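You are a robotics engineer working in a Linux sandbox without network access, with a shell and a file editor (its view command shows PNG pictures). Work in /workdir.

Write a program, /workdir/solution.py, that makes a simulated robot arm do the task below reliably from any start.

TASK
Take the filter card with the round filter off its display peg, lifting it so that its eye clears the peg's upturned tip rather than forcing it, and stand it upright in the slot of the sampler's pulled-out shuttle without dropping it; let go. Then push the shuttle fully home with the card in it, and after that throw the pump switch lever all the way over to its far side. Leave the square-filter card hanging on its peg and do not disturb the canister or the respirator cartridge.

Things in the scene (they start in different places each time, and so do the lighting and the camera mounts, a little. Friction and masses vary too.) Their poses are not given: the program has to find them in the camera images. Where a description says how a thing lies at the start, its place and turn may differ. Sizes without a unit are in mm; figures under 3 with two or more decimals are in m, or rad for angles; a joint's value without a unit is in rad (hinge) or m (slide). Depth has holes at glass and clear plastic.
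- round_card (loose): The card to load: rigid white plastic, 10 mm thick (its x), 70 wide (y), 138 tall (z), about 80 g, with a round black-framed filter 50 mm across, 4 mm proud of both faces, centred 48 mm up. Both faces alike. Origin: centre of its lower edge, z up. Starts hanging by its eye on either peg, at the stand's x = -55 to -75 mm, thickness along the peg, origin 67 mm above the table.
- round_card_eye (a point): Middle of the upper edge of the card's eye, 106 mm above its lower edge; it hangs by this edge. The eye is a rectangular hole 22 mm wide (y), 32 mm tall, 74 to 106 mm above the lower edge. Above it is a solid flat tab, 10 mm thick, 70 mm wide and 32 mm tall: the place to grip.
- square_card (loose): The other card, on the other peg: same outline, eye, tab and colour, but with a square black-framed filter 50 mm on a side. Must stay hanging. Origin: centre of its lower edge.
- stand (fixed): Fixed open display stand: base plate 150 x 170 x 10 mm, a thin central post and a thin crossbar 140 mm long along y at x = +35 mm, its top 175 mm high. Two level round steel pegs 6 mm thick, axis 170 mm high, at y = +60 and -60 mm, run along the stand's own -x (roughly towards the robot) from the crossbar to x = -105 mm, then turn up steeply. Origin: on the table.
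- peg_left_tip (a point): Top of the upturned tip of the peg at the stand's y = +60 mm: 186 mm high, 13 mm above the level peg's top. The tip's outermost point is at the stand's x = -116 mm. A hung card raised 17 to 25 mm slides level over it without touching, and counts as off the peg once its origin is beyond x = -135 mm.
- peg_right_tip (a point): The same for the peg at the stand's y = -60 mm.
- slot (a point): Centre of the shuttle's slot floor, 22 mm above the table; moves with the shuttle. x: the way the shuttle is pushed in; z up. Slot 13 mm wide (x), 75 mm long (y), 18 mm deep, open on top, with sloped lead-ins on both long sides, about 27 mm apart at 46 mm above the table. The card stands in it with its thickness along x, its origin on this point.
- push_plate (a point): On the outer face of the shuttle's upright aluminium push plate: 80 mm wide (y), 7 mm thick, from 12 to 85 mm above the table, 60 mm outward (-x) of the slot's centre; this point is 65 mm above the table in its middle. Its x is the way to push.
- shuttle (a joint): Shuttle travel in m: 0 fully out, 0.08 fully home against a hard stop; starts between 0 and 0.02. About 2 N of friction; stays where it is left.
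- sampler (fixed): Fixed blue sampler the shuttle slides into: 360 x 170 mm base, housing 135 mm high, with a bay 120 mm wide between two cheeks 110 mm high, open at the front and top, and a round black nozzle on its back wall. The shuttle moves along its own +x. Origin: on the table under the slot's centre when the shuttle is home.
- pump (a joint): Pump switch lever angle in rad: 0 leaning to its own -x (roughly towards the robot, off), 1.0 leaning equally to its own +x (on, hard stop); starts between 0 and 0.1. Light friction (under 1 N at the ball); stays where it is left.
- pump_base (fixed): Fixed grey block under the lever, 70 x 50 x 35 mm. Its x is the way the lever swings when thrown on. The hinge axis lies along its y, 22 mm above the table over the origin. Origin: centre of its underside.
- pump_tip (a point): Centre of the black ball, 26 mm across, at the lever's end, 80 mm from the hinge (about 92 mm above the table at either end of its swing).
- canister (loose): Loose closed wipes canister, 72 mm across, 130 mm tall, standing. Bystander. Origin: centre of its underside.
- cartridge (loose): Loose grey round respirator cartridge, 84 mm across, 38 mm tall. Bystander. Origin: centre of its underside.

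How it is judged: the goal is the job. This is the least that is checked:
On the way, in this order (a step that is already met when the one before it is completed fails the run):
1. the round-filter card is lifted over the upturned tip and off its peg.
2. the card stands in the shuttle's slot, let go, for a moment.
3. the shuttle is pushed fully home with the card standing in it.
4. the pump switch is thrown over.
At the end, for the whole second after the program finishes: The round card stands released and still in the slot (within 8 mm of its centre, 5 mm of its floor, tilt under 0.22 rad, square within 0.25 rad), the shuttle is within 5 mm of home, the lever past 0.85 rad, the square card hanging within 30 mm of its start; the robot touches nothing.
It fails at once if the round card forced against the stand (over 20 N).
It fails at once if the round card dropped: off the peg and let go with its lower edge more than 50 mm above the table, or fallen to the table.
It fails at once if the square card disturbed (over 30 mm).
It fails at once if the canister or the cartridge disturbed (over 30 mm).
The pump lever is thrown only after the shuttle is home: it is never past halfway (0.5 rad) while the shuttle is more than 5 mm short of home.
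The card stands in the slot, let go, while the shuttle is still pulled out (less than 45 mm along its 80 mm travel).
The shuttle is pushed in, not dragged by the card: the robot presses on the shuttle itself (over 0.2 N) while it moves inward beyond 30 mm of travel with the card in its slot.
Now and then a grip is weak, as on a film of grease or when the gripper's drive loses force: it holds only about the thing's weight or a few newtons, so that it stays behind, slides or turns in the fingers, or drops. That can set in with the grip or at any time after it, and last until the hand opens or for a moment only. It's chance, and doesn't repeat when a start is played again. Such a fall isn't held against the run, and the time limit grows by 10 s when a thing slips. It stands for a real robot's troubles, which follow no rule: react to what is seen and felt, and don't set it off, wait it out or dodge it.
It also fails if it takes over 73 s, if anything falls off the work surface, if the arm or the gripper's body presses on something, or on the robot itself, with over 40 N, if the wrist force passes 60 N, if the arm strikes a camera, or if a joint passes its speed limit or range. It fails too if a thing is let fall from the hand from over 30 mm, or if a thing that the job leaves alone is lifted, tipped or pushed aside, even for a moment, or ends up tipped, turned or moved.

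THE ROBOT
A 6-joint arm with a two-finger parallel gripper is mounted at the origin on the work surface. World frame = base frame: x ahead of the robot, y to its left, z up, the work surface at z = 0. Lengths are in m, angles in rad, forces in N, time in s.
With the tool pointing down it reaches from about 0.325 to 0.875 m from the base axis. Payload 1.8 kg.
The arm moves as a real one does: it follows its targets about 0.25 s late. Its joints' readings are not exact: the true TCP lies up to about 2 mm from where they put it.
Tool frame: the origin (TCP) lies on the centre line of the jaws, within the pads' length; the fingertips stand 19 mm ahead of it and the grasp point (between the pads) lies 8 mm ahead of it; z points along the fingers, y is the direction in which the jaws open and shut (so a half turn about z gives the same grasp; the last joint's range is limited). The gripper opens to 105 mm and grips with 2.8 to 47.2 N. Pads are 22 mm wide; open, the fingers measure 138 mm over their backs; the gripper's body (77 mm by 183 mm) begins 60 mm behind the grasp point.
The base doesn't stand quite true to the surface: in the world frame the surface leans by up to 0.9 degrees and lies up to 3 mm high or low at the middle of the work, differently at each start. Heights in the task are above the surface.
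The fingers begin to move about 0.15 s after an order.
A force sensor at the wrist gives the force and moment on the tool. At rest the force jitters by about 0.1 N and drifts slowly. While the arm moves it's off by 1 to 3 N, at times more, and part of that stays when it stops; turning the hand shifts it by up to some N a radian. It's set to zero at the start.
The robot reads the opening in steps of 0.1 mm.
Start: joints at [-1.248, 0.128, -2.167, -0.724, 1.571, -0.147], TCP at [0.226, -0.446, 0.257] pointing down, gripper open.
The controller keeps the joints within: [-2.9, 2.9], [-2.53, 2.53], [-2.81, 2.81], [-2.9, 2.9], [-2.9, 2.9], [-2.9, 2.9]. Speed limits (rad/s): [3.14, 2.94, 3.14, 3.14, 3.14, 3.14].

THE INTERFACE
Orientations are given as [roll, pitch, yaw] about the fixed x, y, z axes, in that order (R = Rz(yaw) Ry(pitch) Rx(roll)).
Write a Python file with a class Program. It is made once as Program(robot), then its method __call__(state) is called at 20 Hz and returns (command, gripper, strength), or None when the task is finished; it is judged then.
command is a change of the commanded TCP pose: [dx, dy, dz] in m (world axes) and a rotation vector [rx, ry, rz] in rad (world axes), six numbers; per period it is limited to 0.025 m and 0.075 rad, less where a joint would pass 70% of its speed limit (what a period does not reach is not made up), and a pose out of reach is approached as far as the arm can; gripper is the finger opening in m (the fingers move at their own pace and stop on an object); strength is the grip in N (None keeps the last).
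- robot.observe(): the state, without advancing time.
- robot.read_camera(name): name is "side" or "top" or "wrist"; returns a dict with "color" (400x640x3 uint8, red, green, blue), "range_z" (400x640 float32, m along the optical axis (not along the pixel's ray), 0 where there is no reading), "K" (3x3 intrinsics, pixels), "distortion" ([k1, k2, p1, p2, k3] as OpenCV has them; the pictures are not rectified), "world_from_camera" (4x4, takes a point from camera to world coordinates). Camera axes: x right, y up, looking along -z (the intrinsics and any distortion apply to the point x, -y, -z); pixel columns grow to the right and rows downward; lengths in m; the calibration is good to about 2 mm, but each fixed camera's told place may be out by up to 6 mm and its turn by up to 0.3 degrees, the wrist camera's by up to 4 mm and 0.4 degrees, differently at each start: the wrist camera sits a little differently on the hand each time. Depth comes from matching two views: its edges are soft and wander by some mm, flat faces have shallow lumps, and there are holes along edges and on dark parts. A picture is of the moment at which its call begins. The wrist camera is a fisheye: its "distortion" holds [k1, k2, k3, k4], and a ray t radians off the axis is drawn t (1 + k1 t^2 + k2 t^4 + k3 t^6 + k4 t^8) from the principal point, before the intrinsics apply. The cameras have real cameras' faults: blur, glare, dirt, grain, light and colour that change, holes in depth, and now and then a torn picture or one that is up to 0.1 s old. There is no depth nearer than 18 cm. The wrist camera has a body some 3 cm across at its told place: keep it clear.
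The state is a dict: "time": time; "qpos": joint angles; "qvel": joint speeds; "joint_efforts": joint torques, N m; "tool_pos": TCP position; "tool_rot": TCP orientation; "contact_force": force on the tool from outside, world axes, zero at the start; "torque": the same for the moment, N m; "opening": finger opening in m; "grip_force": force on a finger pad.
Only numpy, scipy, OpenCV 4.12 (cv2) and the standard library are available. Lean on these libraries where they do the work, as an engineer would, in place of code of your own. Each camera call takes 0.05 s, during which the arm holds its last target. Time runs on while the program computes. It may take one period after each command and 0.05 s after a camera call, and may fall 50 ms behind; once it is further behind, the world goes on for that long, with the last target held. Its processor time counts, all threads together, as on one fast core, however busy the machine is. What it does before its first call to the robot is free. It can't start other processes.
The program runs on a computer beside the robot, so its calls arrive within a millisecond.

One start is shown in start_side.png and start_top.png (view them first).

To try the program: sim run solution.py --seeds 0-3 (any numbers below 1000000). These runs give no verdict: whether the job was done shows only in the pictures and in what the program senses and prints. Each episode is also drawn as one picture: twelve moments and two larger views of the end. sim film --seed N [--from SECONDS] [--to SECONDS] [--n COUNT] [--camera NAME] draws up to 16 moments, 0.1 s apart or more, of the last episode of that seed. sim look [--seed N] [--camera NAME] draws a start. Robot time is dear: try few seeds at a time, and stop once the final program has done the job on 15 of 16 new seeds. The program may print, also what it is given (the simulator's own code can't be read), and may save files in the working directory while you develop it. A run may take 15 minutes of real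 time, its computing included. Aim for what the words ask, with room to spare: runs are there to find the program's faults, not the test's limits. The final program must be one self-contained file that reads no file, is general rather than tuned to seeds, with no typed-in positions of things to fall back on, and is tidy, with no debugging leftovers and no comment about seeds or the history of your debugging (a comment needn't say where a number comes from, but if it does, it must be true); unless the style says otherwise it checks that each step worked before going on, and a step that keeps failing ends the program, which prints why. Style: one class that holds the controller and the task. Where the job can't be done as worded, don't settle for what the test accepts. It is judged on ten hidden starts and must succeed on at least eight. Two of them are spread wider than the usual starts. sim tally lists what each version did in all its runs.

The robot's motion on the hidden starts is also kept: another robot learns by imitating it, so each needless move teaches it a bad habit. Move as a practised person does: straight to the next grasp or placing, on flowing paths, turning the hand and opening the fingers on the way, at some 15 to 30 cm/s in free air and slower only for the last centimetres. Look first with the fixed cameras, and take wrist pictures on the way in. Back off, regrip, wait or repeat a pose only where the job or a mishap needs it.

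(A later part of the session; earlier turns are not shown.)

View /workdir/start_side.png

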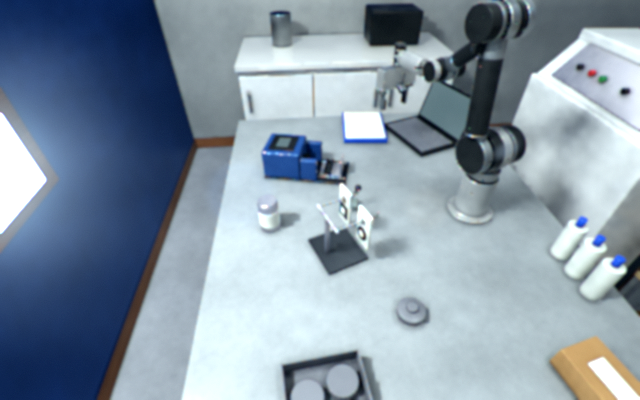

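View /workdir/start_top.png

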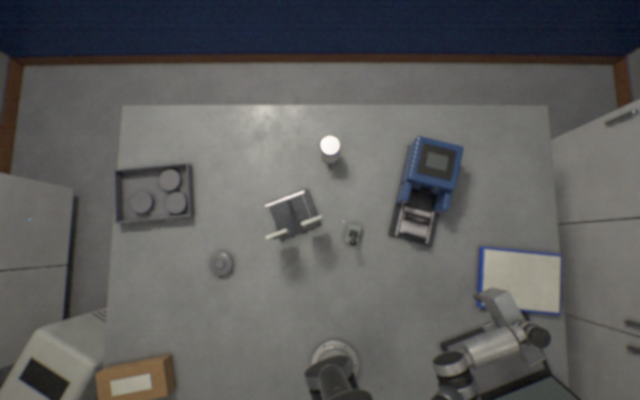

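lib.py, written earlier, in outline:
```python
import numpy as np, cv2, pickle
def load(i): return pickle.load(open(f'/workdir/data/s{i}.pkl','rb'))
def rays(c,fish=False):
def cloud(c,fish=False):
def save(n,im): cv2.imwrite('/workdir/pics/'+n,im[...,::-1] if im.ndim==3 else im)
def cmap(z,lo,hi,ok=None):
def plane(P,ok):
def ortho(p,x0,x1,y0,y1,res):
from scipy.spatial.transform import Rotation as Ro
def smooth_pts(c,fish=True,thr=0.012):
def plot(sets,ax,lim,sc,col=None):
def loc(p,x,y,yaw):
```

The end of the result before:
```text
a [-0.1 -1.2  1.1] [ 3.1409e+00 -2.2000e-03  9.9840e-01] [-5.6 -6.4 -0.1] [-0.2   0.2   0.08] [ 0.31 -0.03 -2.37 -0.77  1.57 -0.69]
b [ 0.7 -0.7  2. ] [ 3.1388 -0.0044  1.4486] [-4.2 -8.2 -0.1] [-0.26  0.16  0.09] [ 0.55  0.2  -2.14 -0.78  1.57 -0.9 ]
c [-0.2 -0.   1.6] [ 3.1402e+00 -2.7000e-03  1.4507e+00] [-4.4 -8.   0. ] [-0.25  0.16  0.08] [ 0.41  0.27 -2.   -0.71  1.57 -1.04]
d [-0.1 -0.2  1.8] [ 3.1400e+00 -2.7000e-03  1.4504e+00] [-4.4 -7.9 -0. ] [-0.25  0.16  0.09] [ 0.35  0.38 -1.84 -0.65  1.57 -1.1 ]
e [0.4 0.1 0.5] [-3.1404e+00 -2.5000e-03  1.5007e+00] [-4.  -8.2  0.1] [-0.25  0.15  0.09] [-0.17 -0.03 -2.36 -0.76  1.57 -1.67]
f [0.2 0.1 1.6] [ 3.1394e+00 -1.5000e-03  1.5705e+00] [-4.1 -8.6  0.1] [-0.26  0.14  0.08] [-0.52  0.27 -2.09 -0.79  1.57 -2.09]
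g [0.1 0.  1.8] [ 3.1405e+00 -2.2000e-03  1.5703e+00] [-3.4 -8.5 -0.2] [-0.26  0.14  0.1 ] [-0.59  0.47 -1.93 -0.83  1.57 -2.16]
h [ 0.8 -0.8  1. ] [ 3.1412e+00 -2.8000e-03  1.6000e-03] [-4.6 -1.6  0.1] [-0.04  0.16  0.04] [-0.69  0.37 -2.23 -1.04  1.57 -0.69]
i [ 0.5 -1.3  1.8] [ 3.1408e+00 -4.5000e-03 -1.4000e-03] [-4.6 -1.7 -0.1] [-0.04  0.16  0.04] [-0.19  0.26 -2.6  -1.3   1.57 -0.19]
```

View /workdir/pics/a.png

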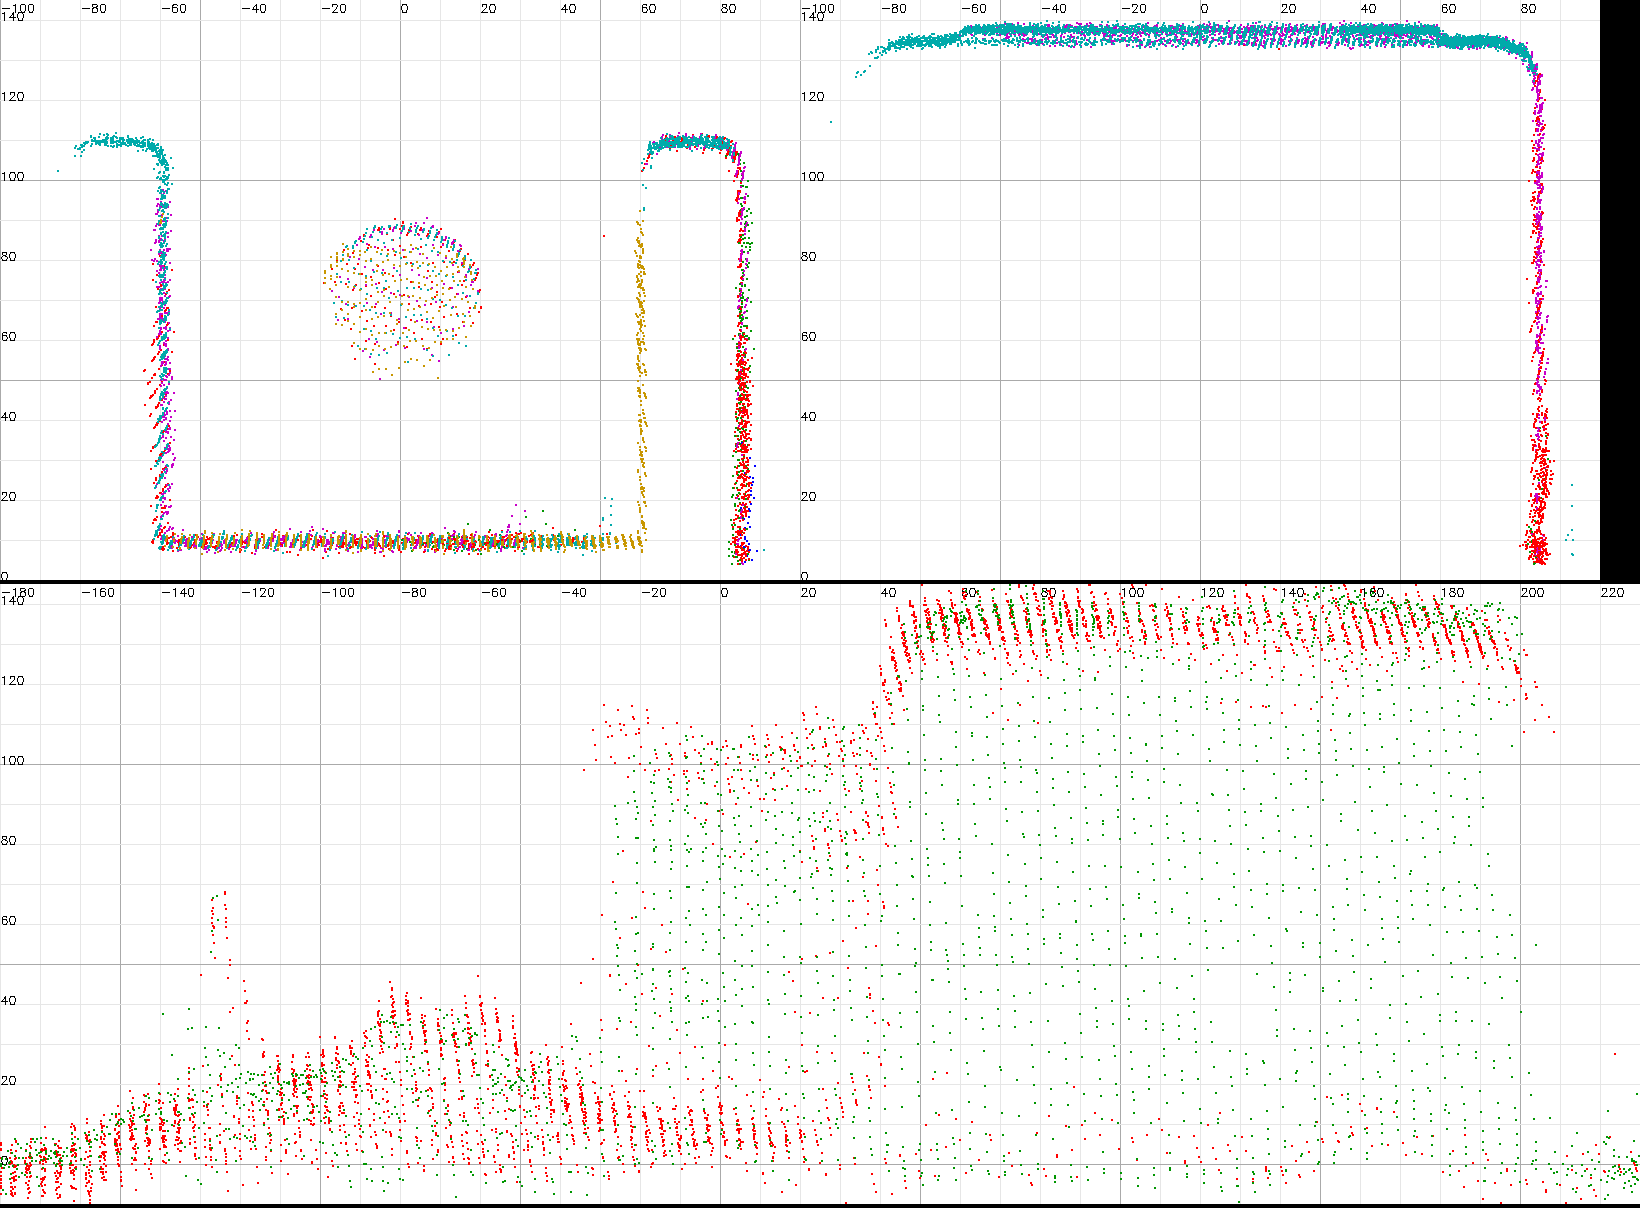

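```bash
cd /workdir; cat > solution.py <<'E'
"""Load the round-filter card into the sampler, push the shuttle home and switch the pump on.

All planning is done in the table frame (z = 0 on the work surface). A hand pose is the 6-vector
[x, y, z, tilt_x, tilt_y, yaw]: the hand points down, is turned by yaw and then tilted about a level axis.
Things are unions of rounded boxes, found in the fixed cameras' depth and refined in the wrist camera's.
"""
from collections import deque
from types import SimpleNamespace

import cv2
import numpy as np
from scipy.optimize import least_squares
from scipy.spatial.transform import Rotation

MM = 0.001
PERIOD = 0.05

# Shapes in mm, one rounded box to a row: x from, to, y from, to, z from, to, edge radius.
CARD = [(-5, 5, -35, 35, 0, 74, 0), (-5, 5, -35, 35, 106, 138, 0), (-5, 5, -35, -11, 74, 106, 0),
        (-5, 5, 11, 35, 74, 106, 0), (-9, 9, -22, 22, 26, 70, 0)]
STAND = [(27, 43, -8, 8, 0, 175, 8), (30, 40, -70, 70, 165, 175, 5)] + [
    row for y in (-60, 60) for row in ((-108, 35, y - 3, y + 3, 167, 173, 3),
                                       (-112, -106, y - 3, y + 3, 173, 179, 3),
                                       (-116, -110, y - 3, y + 3, 180, 186, 3))]
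HUNG_CARDS = [(-75, -55, y - 35, y + 35, 67, 205, 0) for y in (-60, 60)]
SAMPLER = [(35, 200, -85, 85, 0, 135, 10), (-35, 40, 60, 85, 0, 110, 6), (-35, 40, -85, -60, 0, 110, 6),
           (13, 35, -16, 16, 54, 87, 4)]
SHUTTLE = [(-60, -53, -40, 40, 12, 85, 0), (-16.5, -6.5, -46, 46, 22, 43, 0), (6.5, 16.5, -46, 46, 22, 43, 0),
           (-7, 7, -46, -37.5, 22, 40, 0), (-7, 7, 37.5, 46, 22, 40, 0)]
PUMP_BLOCK = [(-35, 35, -25, 25, 0, 25, 0), (-12, 12, -17, 17, 11, 35, 10)]
CANISTER = [(-36, 36, -36, 36, -30, 130, 20)]

CARD_HANGING_HEIGHT = 67 * MM
SLOT_FLOOR = 22 * MM
TRAVEL = 80 * MM
PLATE_OFFSET = 60 * MM
LEVER_LENGTH, HINGE_HEIGHT, BALL_RADIUS = 80 * MM, 22 * MM, 13 * MM
FINGERTIP = 19 * MM
PAD_HALF_WIDTH = 11 * MM

FAST, MEDIUM, SLOW, CREEP = 0.26, 0.14, 0.07, 0.025  # m/s
ACCELERATION = 0.8  # m/s^2
TURN_RADIUS = 0.2  # m of path that a radian of turning counts for
MAX_STEP, MAX_TURN = 0.022, 0.07  # per command

GRID = 5 * MM
AREA = np.array([[0.2, -0.7], [1.0, 0.7]])  # corners of the part of the table that is searched


class Program:
    def __init__(self, robot):
        self.robot = robot
        self.rng = np.random.default_rng(0)
        self.rays = {}
        self.views = deque(maxlen=4)
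        self.world_from_table = np.eye(4)
        self.sampler = self.thing(lambda travel: np.vstack(
            [self.boxes(SAMPLER), self.boxes(SHUTTLE, (travel - TRAVEL, 0, 0))]), (0.027, 0.127), 0.01)
        self.stand = self.thing(lambda _: self.boxes(STAND), (0.02, 0.19))
        self.pump = self.thing(self.pump_shape, (0.008, 0.12), 0.05)
        self.canister = self.thing(lambda _: self.boxes(CANISTER), (0.02, 0.14))
        self.cards = [self.thing(lambda _: self.boxes(CARD), (0.03, 0.22)) for _ in range(2)]
        self.card = None
        self.roundness = np.zeros(2)
        self.opening, self.strength = 0.105, 20.0
        self.speed = 0.0
        self.heading = np.zeros(6)
        self.task = self.run()

    def __call__(self, state):
        self.state = state
        try:
            return next(self.task, None)
        except RuntimeError as error:
            print(f"Stopped at {state['time']:.1f} s: {error}")
            return None

    # ------------------------------------------------------------------ geometry

    @staticmethod
    def frame(position, rotvec=(0, 0, 0)):
        T = np.eye(4)
        T[:3, :3], T[:3, 3] = cv2.Rodrigues(np.array(rotvec, float))[0], position
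        return T

    @staticmethod
    def apply(T, points):
        return np.asarray(points) @ T[:3, :3].T + T[:3, 3]

    @staticmethod
    def local(T, points):
        return (np.asarray(points) - T[:3, 3]) @ T[:3, :3]

    @staticmethod
    def yaw_of(T):
        return np.arctan2(T[1, 0], T[0, 0])

    def hand_frame(self, pose):
        return (self.frame(pose[:3], (pose[3], pose[4], 0)) @ self.frame((0, 0, 0), (0, 0, pose[5]))
                @ np.diag([1.0, -1, -1, 1]))

    def hand_pose(self, T):
        """Inverse of hand_frame, with the yaw that lies nearest to the arm's own heading."""
        up = -T[:3, 2]
        tilt = np.array([-up[1], up[0], 0]) / np.sinc(np.arccos(min(up[2], 1)) / np.pi)
        yaw = self.yaw_of(self.frame((0, 0, 0), -tilt) @ T)
        yaw -= 2 * np.pi * np.round((yaw - np.arctan2(T[1, 3], T[0, 3])) / (2 * np.pi))
        return np.r_[T[:3, 3], tilt[:2], yaw]

    def pose_at(self, thing, position, turn):
        """Hand pointing down, at a position and a turn given in a thing's frame."""
        return np.r_[self.apply(thing.T, position), 0, 0, self.yaw_of(thing.T) + turn]

    @staticmethod
    def boxes(rows, shift=(0, 0, 0)):
        """Rows of centre, half size without the rounding, and radius, in m."""
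        rows = np.array(rows, float) * MM
        low, high, radius = rows[:, 0:6:2], rows[:, 1:6:2], rows[:, 6:]
        return np.hstack([(low + high) / 2 + shift, np.maximum((high - low) / 2 - radius, 0), radius])

    @staticmethod
    def lever_point(angle, length=LEVER_LENGTH):
        return np.array([length * np.sin(angle - 0.5), 0, HINGE_HEIGHT + length * np.cos(angle - 0.5)])

    def pump_shape(self, angle):
        rod = [np.r_[self.lever_point(angle, length * MM), 0, 0, 0, 5 * MM] for length in (22, 34, 46, 58)]
        return np.vstack([self.boxes(PUMP_BLOCK), np.r_[self.lever_point(angle), 0, 0, 0, BALL_RADIUS], *rod])

    @staticmethod
    def thing(shape, heights, joint=0.0):
        """shape(joint) gives its boxes; only depth points between the two heights are fitted to them."""
        return SimpleNamespace(shape=shape, heights=heights, joint=joint, T=np.eye(4))

    @staticmethod
    def distance(boxes, points):
        """Distance of each point from the solid."""
        outside = np.maximum(np.abs(points[:, None] - boxes[:, :3]) - boxes[:, 3:6], 0)
        return (np.linalg.norm(outside, axis=2) - boxes[:, 6]).min(axis=1)

    @staticmethod
    def face_distance(boxes, points, eyes):
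        """Distance of each point from the nearest face that is turned to the camera that saw it."""
        centre, half = boxes[:, :3].T[:, :, None], boxes[:, 3:6].T[:, :, None]
        point, eye = points.T[:, None] - centre, eyes.T[:, None] - centre
        outside = np.maximum(np.abs(point) - half, 0) ** 2
        square = outside.sum(axis=0) - outside + (point - np.copysign(half, eye)) ** 2
        square[np.abs(eye) <= half] = 1.0
        return np.abs(np.sqrt(np.abs(square.min(axis=0))) - boxes[:, 6:]).min(axis=0)

    # ------------------------------------------------------------------ perception

    def depth_points(self, name, shot):
        """Depth points in the camera's frame, without those that are smeared across an edge."""
        if name not in self.rays:
            pixels = np.mgrid[:400, :640][::-1].reshape(2, -1).T[:, None].astype(np.float32, order="C")
            undistort = cv2.fisheye.undistortPoints if name == "wrist" else cv2.undistortPoints
            flat = undistort(pixels, shot["K"], np.array(shot["distortion"], float))[:, 0]
            self.rays[name] = np.c_[flat[:, 0], -flat[:, 1], -np.ones(len(flat), np.float32)]
        depth = shot["range_z"]
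        kernel = np.ones((3, 3), np.uint8)
        jump = cv2.dilate(depth, kernel) - cv2.erode(np.where(depth > 0, depth, np.float32(9)), kernel)
        index = np.flatnonzero((depth > 0) & (jump < 0.02 + 0.03 * depth))
        return self.rays[name][index] * depth.ravel()[index, None]

    @staticmethod
    def in_area(points):
        x, y = points[:, 0], points[:, 1]
        return (x > AREA[0, 0]) & (x < AREA[1, 0]) & (y > AREA[0, 1]) & (y < AREA[1, 1])

    def table_plane(self, points):
        """Coefficients of z = a x + b y + c for the work surface."""
        points = points[self.in_area(points) & (np.abs(points[:, 2]) < 0.025)]
        if len(points) < 100:
            return None
        terms, z = np.c_[points[:, :2], np.ones(len(points))], points[:, 2]
        plane = np.array([0, 0, np.median(z)])
        for tolerance in (8, 6, 4, 4, 3):
            near = np.abs(terms @ plane - z) < tolerance * MM
            plane = np.linalg.lstsq(terms[near], z[near], rcond=None)[0]
        return plane

    def make_view(self, name, shot):
        """What stands on the table in one picture. The camera's told pose is levelled on the table itself."""
        points = self.depth_points(name, shot)
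        told = np.linalg.inv(self.world_from_table) @ shot["world_from_camera"]
        plane = self.table_plane(self.apply(told, points[::41]))
        if plane is None:
            return None
        T = told.copy()
        T[:3, :3] = self.frame((0, 0, 0), (-plane[1], plane[0], 0))[:3, :3] @ told[:3, :3]
        T[2, 3] -= plane @ (told[0, 3], told[1, 3], 1)
        height = points @ T[2, :3].astype(np.float32) + T[2, 3]
        points = self.apply(T, points[(height > 0.007) & (height < 0.4)])
        return SimpleNamespace(points=points[self.in_area(points)], T=T, told=told, shot=shot)

    def look(self):
        view = self.make_view("wrist", self.robot.read_camera("wrist"))
        if view is not None:
            self.views.append(view)
        return view

    def fit(self, thing, views, freedom, gate=10 * MM, noise=1.5 * MM, count=400):
        """Move a thing onto the depth points within `gate` of it. Returns how many points lie on it.

        freedom: how far it may be off along and about its own axes and in its joint (0 holds that fixed).
        """
        shape = thing.shape(thing.joint)
        reach = shape[:, 3:6] + shape[:, 6:] + gate
        low, high = (shape[:, :3] - reach).min(axis=0), (shape[:, :3] + reach).max(axis=0)
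        points, eyes = [], []
        for view in views:
            z = view.points[:, 2]
            near = self.local(thing.T, view.points[(z > thing.heights[0]) & (z < thing.heights[1])])
            points.append(near[((near > low) & (near < high)).all(axis=1)])
            eyes.append(np.broadcast_to(self.local(thing.T, view.T[:3, 3]), points[-1].shape))
        points, eyes = np.vstack(points), np.vstack(eyes)
        total = len(points)
        chosen = self.rng.permutation(total)[:2 * count]
        near = chosen[self.face_distance(shape, points[chosen], eyes[chosen]) < gate]
        if len(near) < 15:
            return 0
        total *= len(near) / len(chosen)
        points, eyes = points[near[:count]], eyes[near[:count]]
        freedom = np.array(freedom, float)
        free = np.flatnonzero(freedom)

        def change(x):
            step = np.zeros(7)
            step[free] = x * freedom[free]
            return self.frame(step[:3], step[3:6]), thing.joint + step[6]

        def misfit(x):
            T, joint = change(x)
            boxes = thing.shape(joint) if freedom[6] else shape
            error = self.face_distance(boxes, self.local(T, points), self.local(T, eyes)) / noise
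            return np.r_[np.sqrt(np.log1p(error ** 2)), x]

        result = least_squares(misfit, np.zeros(len(free)), max_nfev=8, ftol=0.002)
        T, thing.joint = change(result.x)
        thing.T = thing.T @ T
        return total * np.mean(result.fun[:len(points)] < 1.2)

    def search(self, points, heights, rows, yaws):
        """The pose at which the outline of the boxes, seen from above, best matches the points in a band of heights."""
        seen = np.zeros(np.round((AREA[1] - AREA[0]) / GRID).astype(int) + 1, np.float32)
        for chosen, value in (((points[:, 2] > heights[0]), 1), ((points[:, 2] > heights[1]), -1)):
            seen[tuple(np.round((points[chosen, :2] - AREA[0]) / GRID).astype(int).T)] = value
        shape = self.boxes(rows)
        shape = shape[shape[:, 2] + shape[:, 5] + shape[:, 6] > heights[0]] * (1, 1, 0, 1, 1, 0, 1)
        size = int((np.hypot(*(np.abs(shape[:, :2]) + shape[:, 3:5]).T) + shape[:, 6]).max() / GRID) + 7
        cells = np.mgrid[-size:size + 1, -size:size + 1, :1].reshape(3, -1).T * GRID
        gap = self.distance(shape, cells).reshape(2 * size + 1, -1)
        inside, around = gap < 4 * MM, (gap > 12 * MM) & (gap < 30 * MM)
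        template = (inside / inside.sum() - around / around.sum()).astype(np.float32)
        best = (-1,)
        for yaw in yaws:
            turned = cv2.warpAffine(template, cv2.getRotationMatrix2D((size, size), np.degrees(yaw), 1), template.shape)
            _, score, _, (column, row) = cv2.minMaxLoc(cv2.filter2D(seen, -1, turned, borderType=cv2.BORDER_CONSTANT))
            best = max(best, (score, row, column, yaw))
        score, row, column, yaw = best
        return self.frame(np.r_[AREA[0] + np.array([row, column]) * GRID, 0], (0, 0, yaw)), score

    def without(self, points, thing, low, high):
        """The points outside a rectangle (mm) in a thing's frame."""
        flat = self.local(thing.T, points)[:, :2] / MM
        return points[~((flat > low) & (flat < high)).all(axis=1)]

    def survey(self):
        """Find the table, the sampler, the stand and the canister with the fixed cameras."""
        shots = {name: self.robot.read_camera(name) for name in ("top", "side")}
        planes = [self.table_plane(self.apply(shot["world_from_camera"], self.depth_points(name, shot)[::41]))
                  for name, shot in shots.items()]
        planes = [plane for plane in planes if plane is not None]
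        if not planes:
            return False
        plane = np.mean(planes, axis=0)
        middle = np.r_[AREA.mean(axis=0), 0]
        height = np.clip(0.5 * plane @ (middle + (0, 0, 1)), -3 * MM, 3 * MM)
        self.world_from_table = (self.frame(middle + (0, 0, height), (plane[1], -plane[0], 0)) @ self.frame(-middle))
        views = [view for view in (self.make_view(name, shot) for name, shot in shots.items()) if view]
        self.fixed_views = views
        points = np.vstack([view.points for view in views])
        yaws = np.arange(-1.2, 1.21, 0.12)
        loose = (0.01, 0.01, 0, 0, 0, 0.1, 0)

        self.sampler.T, sampler_score = self.search(points, (0.095, 0.16), SAMPLER, yaws)
        self.fit(self.sampler, views, loose, gate=15 * MM, noise=4 * MM)
        points = self.without(points, self.sampler, (-175, -100), (215, 100))

        loaded_stand = self.thing(lambda _: self.boxes(STAND + HUNG_CARDS), (0.1, 0.22))
        loaded_stand.T, stand_score = self.search(points, (0.15, 0.225), STAND + HUNG_CARDS, yaws)
        self.fit(loaded_stand, views, loose, gate=15 * MM, noise=4 * MM)
        self.stand.T = loaded_stand.T
        for card, y in zip(self.cards, (-0.06, 0.06)):
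            card.T = self.stand.T @ self.frame((-0.065, y, CARD_HANGING_HEIGHT))
        points = self.without(points, self.stand, (-125, -105), (80, 105))

        self.canister.T, canister_score = self.search(points, (0.112, 0.16), CANISTER, [0])
        self.scores = sampler_score, stand_score, canister_score
        return sampler_score > 0.4 and stand_score > 0.12

    def find_pump(self, views):
        """Find the lever's ball among what is left, then the block's place around it."""
        points = np.vstack([view.points for view in views])
        points = self.without(points, self.sampler, (-170, -95), (215, 95))
        points = self.without(points, self.stand, (-90, -100), (80, 100))
        points = self.without(points, self.canister, (-45, -45), (45, 45))
        ball, score = self.search(points, (0.08, 0.118), [(-11, 11, -11, 11, 80, 105, 11)], [0])
        offset = self.local(ball, points)
        block = offset[(np.hypot(offset[:, 0], offset[:, 1]) < 0.08) & (np.abs(offset[:, 2] - 0.03) < 0.01)]
        if len(block) < 10:
            return False
        x, y, _ = np.median(block, axis=0)
        self.pump.joint = 0.05
        self.pump.T = ball @ self.frame((0, 0, 0), (0, 0, np.arctan2(y, x))) @ self.frame((-self.lever_point(0.05)[0], 0, 0))
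        self.fit(self.pump, views, (0.01, 0.01, 0, 0, 0, 0.3, 0), gate=15 * MM, noise=3 * MM)
        self.scores = score
        return score > 0.3

    def track_sampler(self, views=None):
        return self.fit(self.sampler, views or self.views, (0.005, 0.005, 0, 0, 0, 0.03, 0.01), gate=12 * MM, count=500)

    def track_pump(self, views=None):
        return self.fit(self.pump, views or self.views, (0.005, 0.005, 0, 0, 0, 0.1, 0.05), count=300)

    def track_stand(self):
        before = self.stand.T
        self.fit(self.stand, self.views, (0.005, 0.005, 0, 0, 0, 0.03, 0), count=200)
        for card in self.cards:
            card.T = self.stand.T @ np.linalg.inv(before) @ card.T

    def track_hung_card(self, card):
        return self.fit(card, self.views, (0.01, 0.002, 0, 0, 0, 0.05, 0), gate=15 * MM, count=300)

    def filter_patch(self, card, view):
        """The card's filter as seen square on, and the size of a camera pixel along the patch's two axes."""
        steps = np.arange(-40, 40.1, 1.25) * MM
        z, y = np.meshgrid(48 * MM - steps, steps, indexing="ij")
        points = self.local(view.T, self.apply(card.T, np.c_[np.full(y.size, -8 * MM), y.ravel(), z.ravel()])) * (1, -1, -1)
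        pixels = cv2.fisheye.projectPoints(points[None], np.zeros(3), np.zeros(3), view.shot["K"],
                                           np.array(view.shot["distortion"], float))[0]
        pixels = pixels.reshape(*y.shape, 2).astype(np.float32)
        if points[:, 2].min() < 0.05 or (pixels < 0).any() or (pixels > (639, 255)).any():
            return None, None
        patch = cv2.remap(cv2.cvtColor(view.shot["color"], cv2.COLOR_RGB2GRAY), pixels, None, cv2.INTER_LINEAR)
        jacobian = np.c_[(pixels[:, -1] - pixels[:, 0]).mean(axis=0), (pixels[-1] - pixels[0]).mean(axis=0)] / len(steps)
        return patch.astype(np.float32), np.linalg.norm(np.linalg.pinv(jacobian), axis=1)

    def judge_filter(self, card, view):
        """How much better a black ring fits the filter than a black square frame does."""
        patch, pixel_size = self.filter_patch(card, view)
        if patch is None or pixel_size.max() > 5:
            return 0.0
        u, v = np.meshgrid(*[np.arange(-30, 30.1, 1.25)] * 2)
        scores = []
        for radius in (np.hypot(u, v), np.maximum(np.abs(u), np.abs(v))):
            template = np.clip(np.abs(radius - 20.5) - 4, 0, 1).astype(np.float32)
            template = cv2.GaussianBlur(template, (0, 0), sigmaX=0.8 * pixel_size[0], sigmaY=0.8 * pixel_size[1])
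            scores.append(cv2.matchTemplate(patch, template, cv2.TM_CCOEFF_NORMED).max())
        return scores[0] - scores[1] if max(scores) > 0.55 else 0.0

    # ------------------------------------------------------------------ motion

    @property
    def tool(self):
        """The measured tool frame."""
        T = self.frame(self.state["tool_pos"], Rotation.from_euler("xyz", self.state["tool_rot"]).as_rotvec())
        return np.linalg.inv(self.world_from_table) @ T

    @property
    def force(self):
        return self.state["contact_force"] @ self.world_from_table[:3, :3]

    def command(self, pose):
        old, new = (self.world_from_table @ self.hand_frame(p) for p in (self.pose, pose))
        turn = Rotation.from_matrix(new[:3, :3] @ old[:3, :3].T).as_rotvec()
        self.pose, self.command_time = pose, self.state["time"]
        return np.r_[new[:3, 3] - old[:3, 3], turn], self.opening, self.strength

    def wait(self, seconds, until=None):
        """Hold the target for a time, or until a condition is met. Returns whether it was."""
        self.speed = 0.0
        end = self.state["time"] + seconds
        while self.state["time"] < end - 1e-6:
            if until and until():
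                return True
            yield self.command(self.pose)
        return False

    def arrived(self, tolerance=2.5 * MM):
        return np.linalg.norm(self.tool[:3, 3] - self.pose[:3]) < tolerance

    @staticmethod
    def sample_path(start, route):
        """Points along a route with rounded corners; the last column counts the legs."""
        knots = np.c_[np.vstack([start] + [leg[0] for leg in route]), np.arange(len(route) + 1)]
        lengths = np.linalg.norm(np.diff(knots[:, :3], axis=0), axis=1) + 1e-9
        t = np.linspace(0, 1, 12)[:, None]
        pieces, last = [], knots[0]
        for i in range(1, len(route)):
            radius = route[i - 1][2]
            entry = knots[i] + (knots[i - 1] - knots[i]) * min(radius / lengths[i - 1], 1 if i == 1 else 0.5)
            leave = knots[i] + (knots[i + 1] - knots[i]) * min(radius / lengths[i], 0.5)
            pieces += [(last + (entry - last) * t)[:-1], ((1 - t) ** 2 * entry + 2 * t * (1 - t) * knots[i] + t ** 2 * leave)[:-1]]
            last = leave
        path = np.vstack(pieces + [last + (knots[-1] - last) * t])
        return path[np.r_[True, np.diff(path[:, 6]) > 1e-9]]

    def move(self, route, watch=None, every=3, stop=None):
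        """Follow route(), a list of legs (pose, speed, corner radius) that may shift as the estimates improve.

        watch() is called every few periods to use the cameras. Returns True if stop() ended the move early.
        """
        start, progress, tick = self.pose, 0.0, 0
        lead_in = [(start + self.heading * self.speed * 0.2, self.speed, 1.0)] if self.speed > 0.03 else []
        while True:
            if stop and stop():
                return True
            legs = lead_in + route()
            path = self.sample_path(start, legs)
            steps = np.diff(path[:, :6], axis=0)
            lengths = np.maximum(np.linalg.norm(steps[:, :3], axis=1), TURN_RADIUS * np.linalg.norm(steps[:, 3:], axis=1)) + 1e-9
            along = np.r_[0, np.cumsum(lengths)]
            limits = np.array([leg[1] for leg in legs])[np.minimum(path[:, 6].astype(int), len(legs) - 1)]
            bends = np.linalg.norm(np.diff(steps[:, :3] / lengths[:, None], axis=0), axis=1) + 1e-9
            limits[1:-1] = np.minimum(limits[1:-1], np.sqrt(ACCELERATION * (lengths[1:] + lengths[:-1]) / bends))
            limits[-1] = 0.0
            here = np.interp(progress, path[:, 6], along)
            i = min(np.searchsorted(along, here, side="right"), len(along) - 1)
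            braking = np.sqrt(limits[i:] ** 2 + ACCELERATION * (along[i:] - here)).min()
            elapsed = np.clip(self.state["time"] - self.command_time, PERIOD, 2 * PERIOD)
            self.speed = min(self.speed + ACCELERATION * elapsed, legs[min(int(progress), len(legs) - 1)][1], braking)
            self.heading = steps[i - 1] / lengths[i - 1]
            here += min(max(self.speed, 0.01) * elapsed, MAX_STEP)
            target = np.array([np.interp(here, along, column) for column in path.T])
            progress, step = target[6], target[:6] - self.pose
            excess = max(1, np.linalg.norm(step[:3]) / MAX_STEP, np.linalg.norm(step[3:]) / MAX_TURN)
            if excess > 1:
                progress = np.interp(here - (1 - 1 / excess) * min(self.speed * elapsed, MAX_STEP), along, path[:, 6])
            elif here >= along[-1]:
                self.speed = 0.0
                yield self.command(target[:6])
                return False
            yield self.command(self.pose + step / excess)
            tick += 1
            if watch and tick % every == 0:
                watch()

    def yield_to_contact(self):
        """Take the target back to where the hand is, so that it presses no further."""
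        self.speed = 0.0
        pose = self.pose.copy()
        step = self.tool[:3, 3] - pose[:3]
        pose[:3] += step * min(1, MAX_STEP / (np.linalg.norm(step) + 1e-9))
        yield self.command(pose)

    def press(self, route, direction, threshold, watch=None):
        """Move until the force against `direction` has risen by `threshold`. Returns whether it did."""
        baseline = self.force

        def touching():
            return (baseline - self.force) @ direction > threshold

        if (yield from self.move(route, watch, stop=touching)) or (yield from self.wait(0.5, touching)):
            yield from self.yield_to_contact()
            return True
        return False

    # ------------------------------------------------------------------ task

    def run(self):
        if not any(self.survey() for _ in range(4)):
            raise RuntimeError("the fixed cameras do not show the sampler and the stand")
        self.pump_found = self.find_pump(self.fixed_views)
        self.pose, self.command_time = self.hand_pose(self.tool), self.state["time"]
        yield from self.choose_card()
        yield from self.grasp_hung_card()
        yield from self.unhook()
        yield from self.carry()
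        yield from self.insert()
        yield from self.push_shuttle()
        yield from self.throw_lever()

    def choose_card(self):
        self.opening = 0.032

        def watch():
            view = self.look()
            if view is None:
                return
            if np.linalg.norm(view.T[:2, 3] - self.stand.T[:2, 3]) > 0.42:
                self.track_sampler([view])
                return
            self.track_stand()
            for i, card in enumerate(self.cards):
                self.track_hung_card(card)
                self.roundness[i] += self.judge_filter(card, view)

        def decided():
            return abs(self.roundness[0] - self.roundness[1]) > 100

        def route():
            return [(self.pose_at(self.stand, (-0.2, -0.08, 0.265), np.pi / 2), FAST, 0)]

        yield from self.move(route, watch, stop=decided)
        for _ in range(2):
            yield self.command(self.pose)
            watch()
        self.card = self.cards[int(np.argmax(self.roundness))]

    def grasp_hung_card(self):
        def watch():
            if self.look():
                self.track_stand()
                self.track_hung_card(self.card)

        def grip_pose(above):
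            x, y, _ = self.local(self.stand.T, self.card.T[:3, 3])
            return self.pose_at(self.stand, (x, y, CARD_HANGING_HEIGHT + 0.113 + FINGERTIP + above), np.pi / 2)

        yield from self.move(lambda: [(grip_pose(0.06), FAST, 0.03), (grip_pose(0), SLOW, 0)], watch)
        yield from self.wait(0.6, self.arrived)
        self.opening, self.strength = 0.0, 12.0
        yield from self.wait(1.0, lambda: self.state["grip_force"] > 6)
        tool = self.tool
        y, _, z = self.local(tool, self.card.T[:3, 3])
        self.held = self.frame((y, 0, z), (0, 0, np.pi / 2)) @ np.diag([1.0, -1, -1, 1])
        self.held = np.linalg.inv(tool) @ self.card.T
        self.held[1, 3] = 0
        self.held[:3, :3] = [[0, 1, 0], [1, 0, 0], [0, 0, -1]]

    def holding(self, card_frame):
        return self.hand_pose(card_frame @ np.linalg.inv(self.held))

    def unhook(self):
        start = self.pose
        up = start + (0, 0, 0.021, 0, 0, 0)
        x = self.local(self.stand.T, start[:3])[0]
        out = up + np.r_[self.stand.T[:3, 0] * (-0.15 - x), 0, 0, 0]
        self.look()
        yield from self.move(lambda: [(up, SLOW, 0.005), (out, SLOW, 0)], self.look)

    def slot_pose(self, above):
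        return self.holding(self.sampler.T @ self.frame((self.sampler.joint - TRAVEL, 0, SLOT_FLOOR + above)))

    def carry(self):
        self.strength = 25.0
        aside = self.pose_at(self.stand, (-0.175, -0.11, 0.265), np.pi / 2)

        def watch():
            if self.look():
                self.track_sampler()

        yield from self.move(lambda: [(aside, FAST, 0.1), (self.slot_pose(0.11), FAST, 0.06), (self.slot_pose(0.035), MEDIUM, 0)], watch)
        yield from self.wait(0.3)
        watch()

    def insert(self):
        yield from self.press(lambda: [(self.slot_pose(-0.004), CREEP, 0)], np.array([0, 0, -1]), 3)
        self.opening = 0.035
        yield from self.wait(0.8, lambda: self.state["opening"] > 0.025)

    def push_shuttle(self):
        start = self.pose
        up = start + (0, 0, 0.045, 0, 0, 0)

        def at(x, z, turn=0.0):
            return self.pose_at(self.sampler, (x - PLATE_OFFSET - PAD_HALF_WIDTH - TRAVEL, 0, z + FINGERTIP), turn)

        def watch():
            if self.tool[2, 3] > start[2] + 0.03:
                self.opening = 0.0
            self.look()

        plate = self.sampler.joint
        yield from self.move(lambda: [(up, MEDIUM, 0.015), (at(plate - 0.022, 0.155, 0.3), FAST, 0.03),
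                                      (at(plate - 0.022, 0.11), FAST, 0.02), (at(plate - 0.018, 0.063), MEDIUM, 0.012), (at(plate - 0.004, 0.063), SLOW, 0)], watch)
        yield from self.press(lambda: [(at(plate + 0.008, 0.063), 0.03, 0.001), (at(TRAVEL - 0.01, 0.063), SLOW, 0.001),
                                       (at(TRAVEL + 0.008, 0.063), CREEP, 0)], self.sampler.T[:3, 0], 8)
        self.clear = [(at(TRAVEL - 0.025, 0.075), MEDIUM, 0.015), (at(TRAVEL - 0.035, 0.18), FAST, 0.04)]

    def throw_lever(self):
        def at(x, z):
            return self.pose_at(self.pump, (x - BALL_RADIUS - PAD_HALF_WIDTH, 0, z + FINGERTIP), 0)

        def watch():
            if self.look():
                self.track_pump()

        near, far = self.lever_point(0)[0], self.lever_point(1)[0]
        yield from self.move(lambda: self.clear + [(at(near - 0.02, 0.18), FAST, 0.05), (at(near - 0.015, 0.083), MEDIUM, 0.012), (at(near - 0.003, 0.083), SLOW, 0)], watch)
        yield from self.press(lambda: [(at(far - 0.01, 0.083), SLOW, 0.001), (at(far + 0.008, 0.083), CREEP, 0)], self.pump.T[:3, 0], 5)
        yield from self.move(lambda: [(at(far - 0.02, 0.09), MEDIUM, 0.01), (at(far - 0.03, 0.17), MEDIUM, 0)])
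        yield from self.wait(0.3)
        self.look()
E
cat > t_survey.py <<'E'
from lib import *
import solution as S, time
class R:
    def __init__(s,d): s.d=d
    def read_camera(s,n): return s.d[n][0]
ims=[]
for i in range(20):
    d=load(i);p=S.Program(R(d));t=time.process_time();ok=p.survey();sc=p.scores;t1=time.process_time();ok2=p.find_pump(p.fixed_views);t2=time.process_time()
    f=lambda t:np.r_[t.T[:2,3],p.yaw_of(t.T)].round(3)
    print(i,ok,ok2,np.round(sc,2),round(p.scores,2),f(p.sampler),f(p.stand),f(p.pump),f(p.canister)[:2],round(t1-t,2),round(t2-t1,2))
    H=ortho(np.vstack([v.points for v in p.fixed_views]),0.3,0.95,-0.5,0.5,0.004);im=cv2.resize(cmap(H,-0.02,0.22,H>-1),None,fx=1.9,fy=1.9,interpolation=0)
    for t in [p.sampler,p.stand,p.pump,p.canister]+p.cards:
        for b in t.shape(t.joint):
            q=p.apply(t.T,b[:3]+(b[3:6]+b[6])*np.array([[1,1,0],[1,-1,0],[-1,-1,0],[-1,1,0]]))
            cv2.polylines(im,[(np.c_[0.5-q[:,1],0.95-q[:,0]]/0.004*1.9).astype(np.int32)],True,(255,255,255))
    ims.append(im)
save('a.png',np.vstack([np.hstack(ims[i:i+4]) for i in range(0,20,4)]))
E
OMP_NUM_THREADS=1 python3 t_survey.py
```

View /workdir/pics/a.png

```text
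0 True True [0.78 0.35 0.61] 0.68 [ 0.622 -0.267 -0.017] [ 0.611  0.328 -0.051] [ 0.463 -0.001 -0.275] [0.7   0.055] 0.32 0.03
1 True True [0.78 0.4  0.6 ] 0.54 [ 0.603 -0.333 -0.352] [0.588 0.191 0.471] [ 0.509 -0.139 -0.269] [0.785 0.075] 0.31 0.03
2 True True [0.77 0.3  0.59] 0.56 [ 0.587 -0.347 -0.005] [ 0.561  0.237 -0.074] [ 0.598 -0.049  0.328] [0.775 0.01 ] 0.29 0.03
3 True True [0.76 0.36 0.71] 0.68 [ 0.638 -0.311 -0.234] [0.592 0.186 0.309] [ 0.583 -0.094  0.836] [0.72 0.04] 0.27 0.02
4 True True [0.78 0.33 0.64] 0.56 [ 0.624 -0.283  0.007] [0.633 0.183 0.015] [ 0.549 -0.077  0.052] [ 0.72 -0.02] 0.28 0.02
5 True True [0.78 0.36 0.63] 0.72 [ 0.586 -0.162 -0.263] [0.577 0.347 0.04 ] [ 0.573 -0.002  0.075] [0.72 0.04] 0.3 0.03
6 True True [0.77 0.36 0.63] 0.51 [ 0.553 -0.173 -0.38 ] [0.615 0.351 0.068] [ 0.642 -0.051 -0.285] [0.75  0.005] 0.31 0.02
7 True True [0.8  0.35 0.73] 0.6 [ 0.548 -0.305  0.062] [0.579 0.173 0.114] [ 0.58  -0.073 -0.534] [0.7   0.035] 0.33 0.02
8 True True [0.78 0.37 0.59] 0.56 [ 0.598 -0.276 -0.288] [0.576 0.339 0.251] [ 0.639 -0.094 -0.348] [0.685 0.005] 0.34 0.03
9 True True [0.77 0.33 0.66] 0.64 [ 0.637 -0.306 -0.266] [0.527 0.141 0.252] [ 0.554 -0.092 -0.52 ] [0.795 0.055] 0.29 0.02
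10 True True [0.77 0.31 0.69] 0.64 [ 0.647 -0.223 -0.335] [ 0.55   0.148 -0.011] [ 0.549 -0.012 -0.106] [0.73  0.055] 0.3 0.02
11 True True [0.8  0.35 0.65] 0.68 [ 0.54  -0.322 -0.113] [0.487 0.301 0.044] [ 0.64  -0.077 -0.666] [0.72  0.035] 0.25 0.02
12 True True [0.8  0.3  0.65] 0.52 [ 0.528 -0.234 -0.184] [0.645 0.184 0.104] [0.593 0.023 0.428] [0.775 0.01 ] 0.31 0.04
13 True True [0.78 0.4  0.62] 0.59 [ 0.644 -0.231 -0.09 ] [0.637 0.325 0.171] [ 0.526 -0.035  0.51 ] [0.69  0.065] 0.31 0.03
14 True True [0.77 0.44 0.61] 0.84 [ 0.577 -0.333 -0.302] [0.592 0.299 0.349] [0.637 0.032 0.091] [0.75 0.03] 0.32 0.03
15 True True [0.8  0.29 0.69] 0.6 [ 0.626 -0.3   -0.248] [ 0.551  0.212 -0.087] [ 0.609 -0.07   0.192] [0.745 0.   ] 0.29 0.03
16 True True [0.76 0.42 0.68] 0.68 [ 0.619 -0.307 -0.137] [0.497 0.283 0.026] [ 0.546 -0.149  0.041] [0.745 0.   ] 0.26 0.03
17 True True [0.77 0.35 0.64] 0.55 [ 0.625 -0.296 -0.134] [0.627 0.169 0.188] [ 0.461 -0.001  0.102] [0.705 0.01 ] 0.35 0.03
18 True True [0.79 0.29 0.65] 0.55 [ 0.6   -0.311  0.008] [ 0.623  0.358 -0.082] [ 0.579  0.051 -0.084] [0.68  0.035] 0.33 0.02
19 True True [0.74 0.33 0.57] 0.8 [ 0.552 -0.332 -0.24 ] [ 0.641  0.278 -0.021] [ 0.619  0.005 -0.574] [0.725 0.04 ] 0.34 0.02
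```

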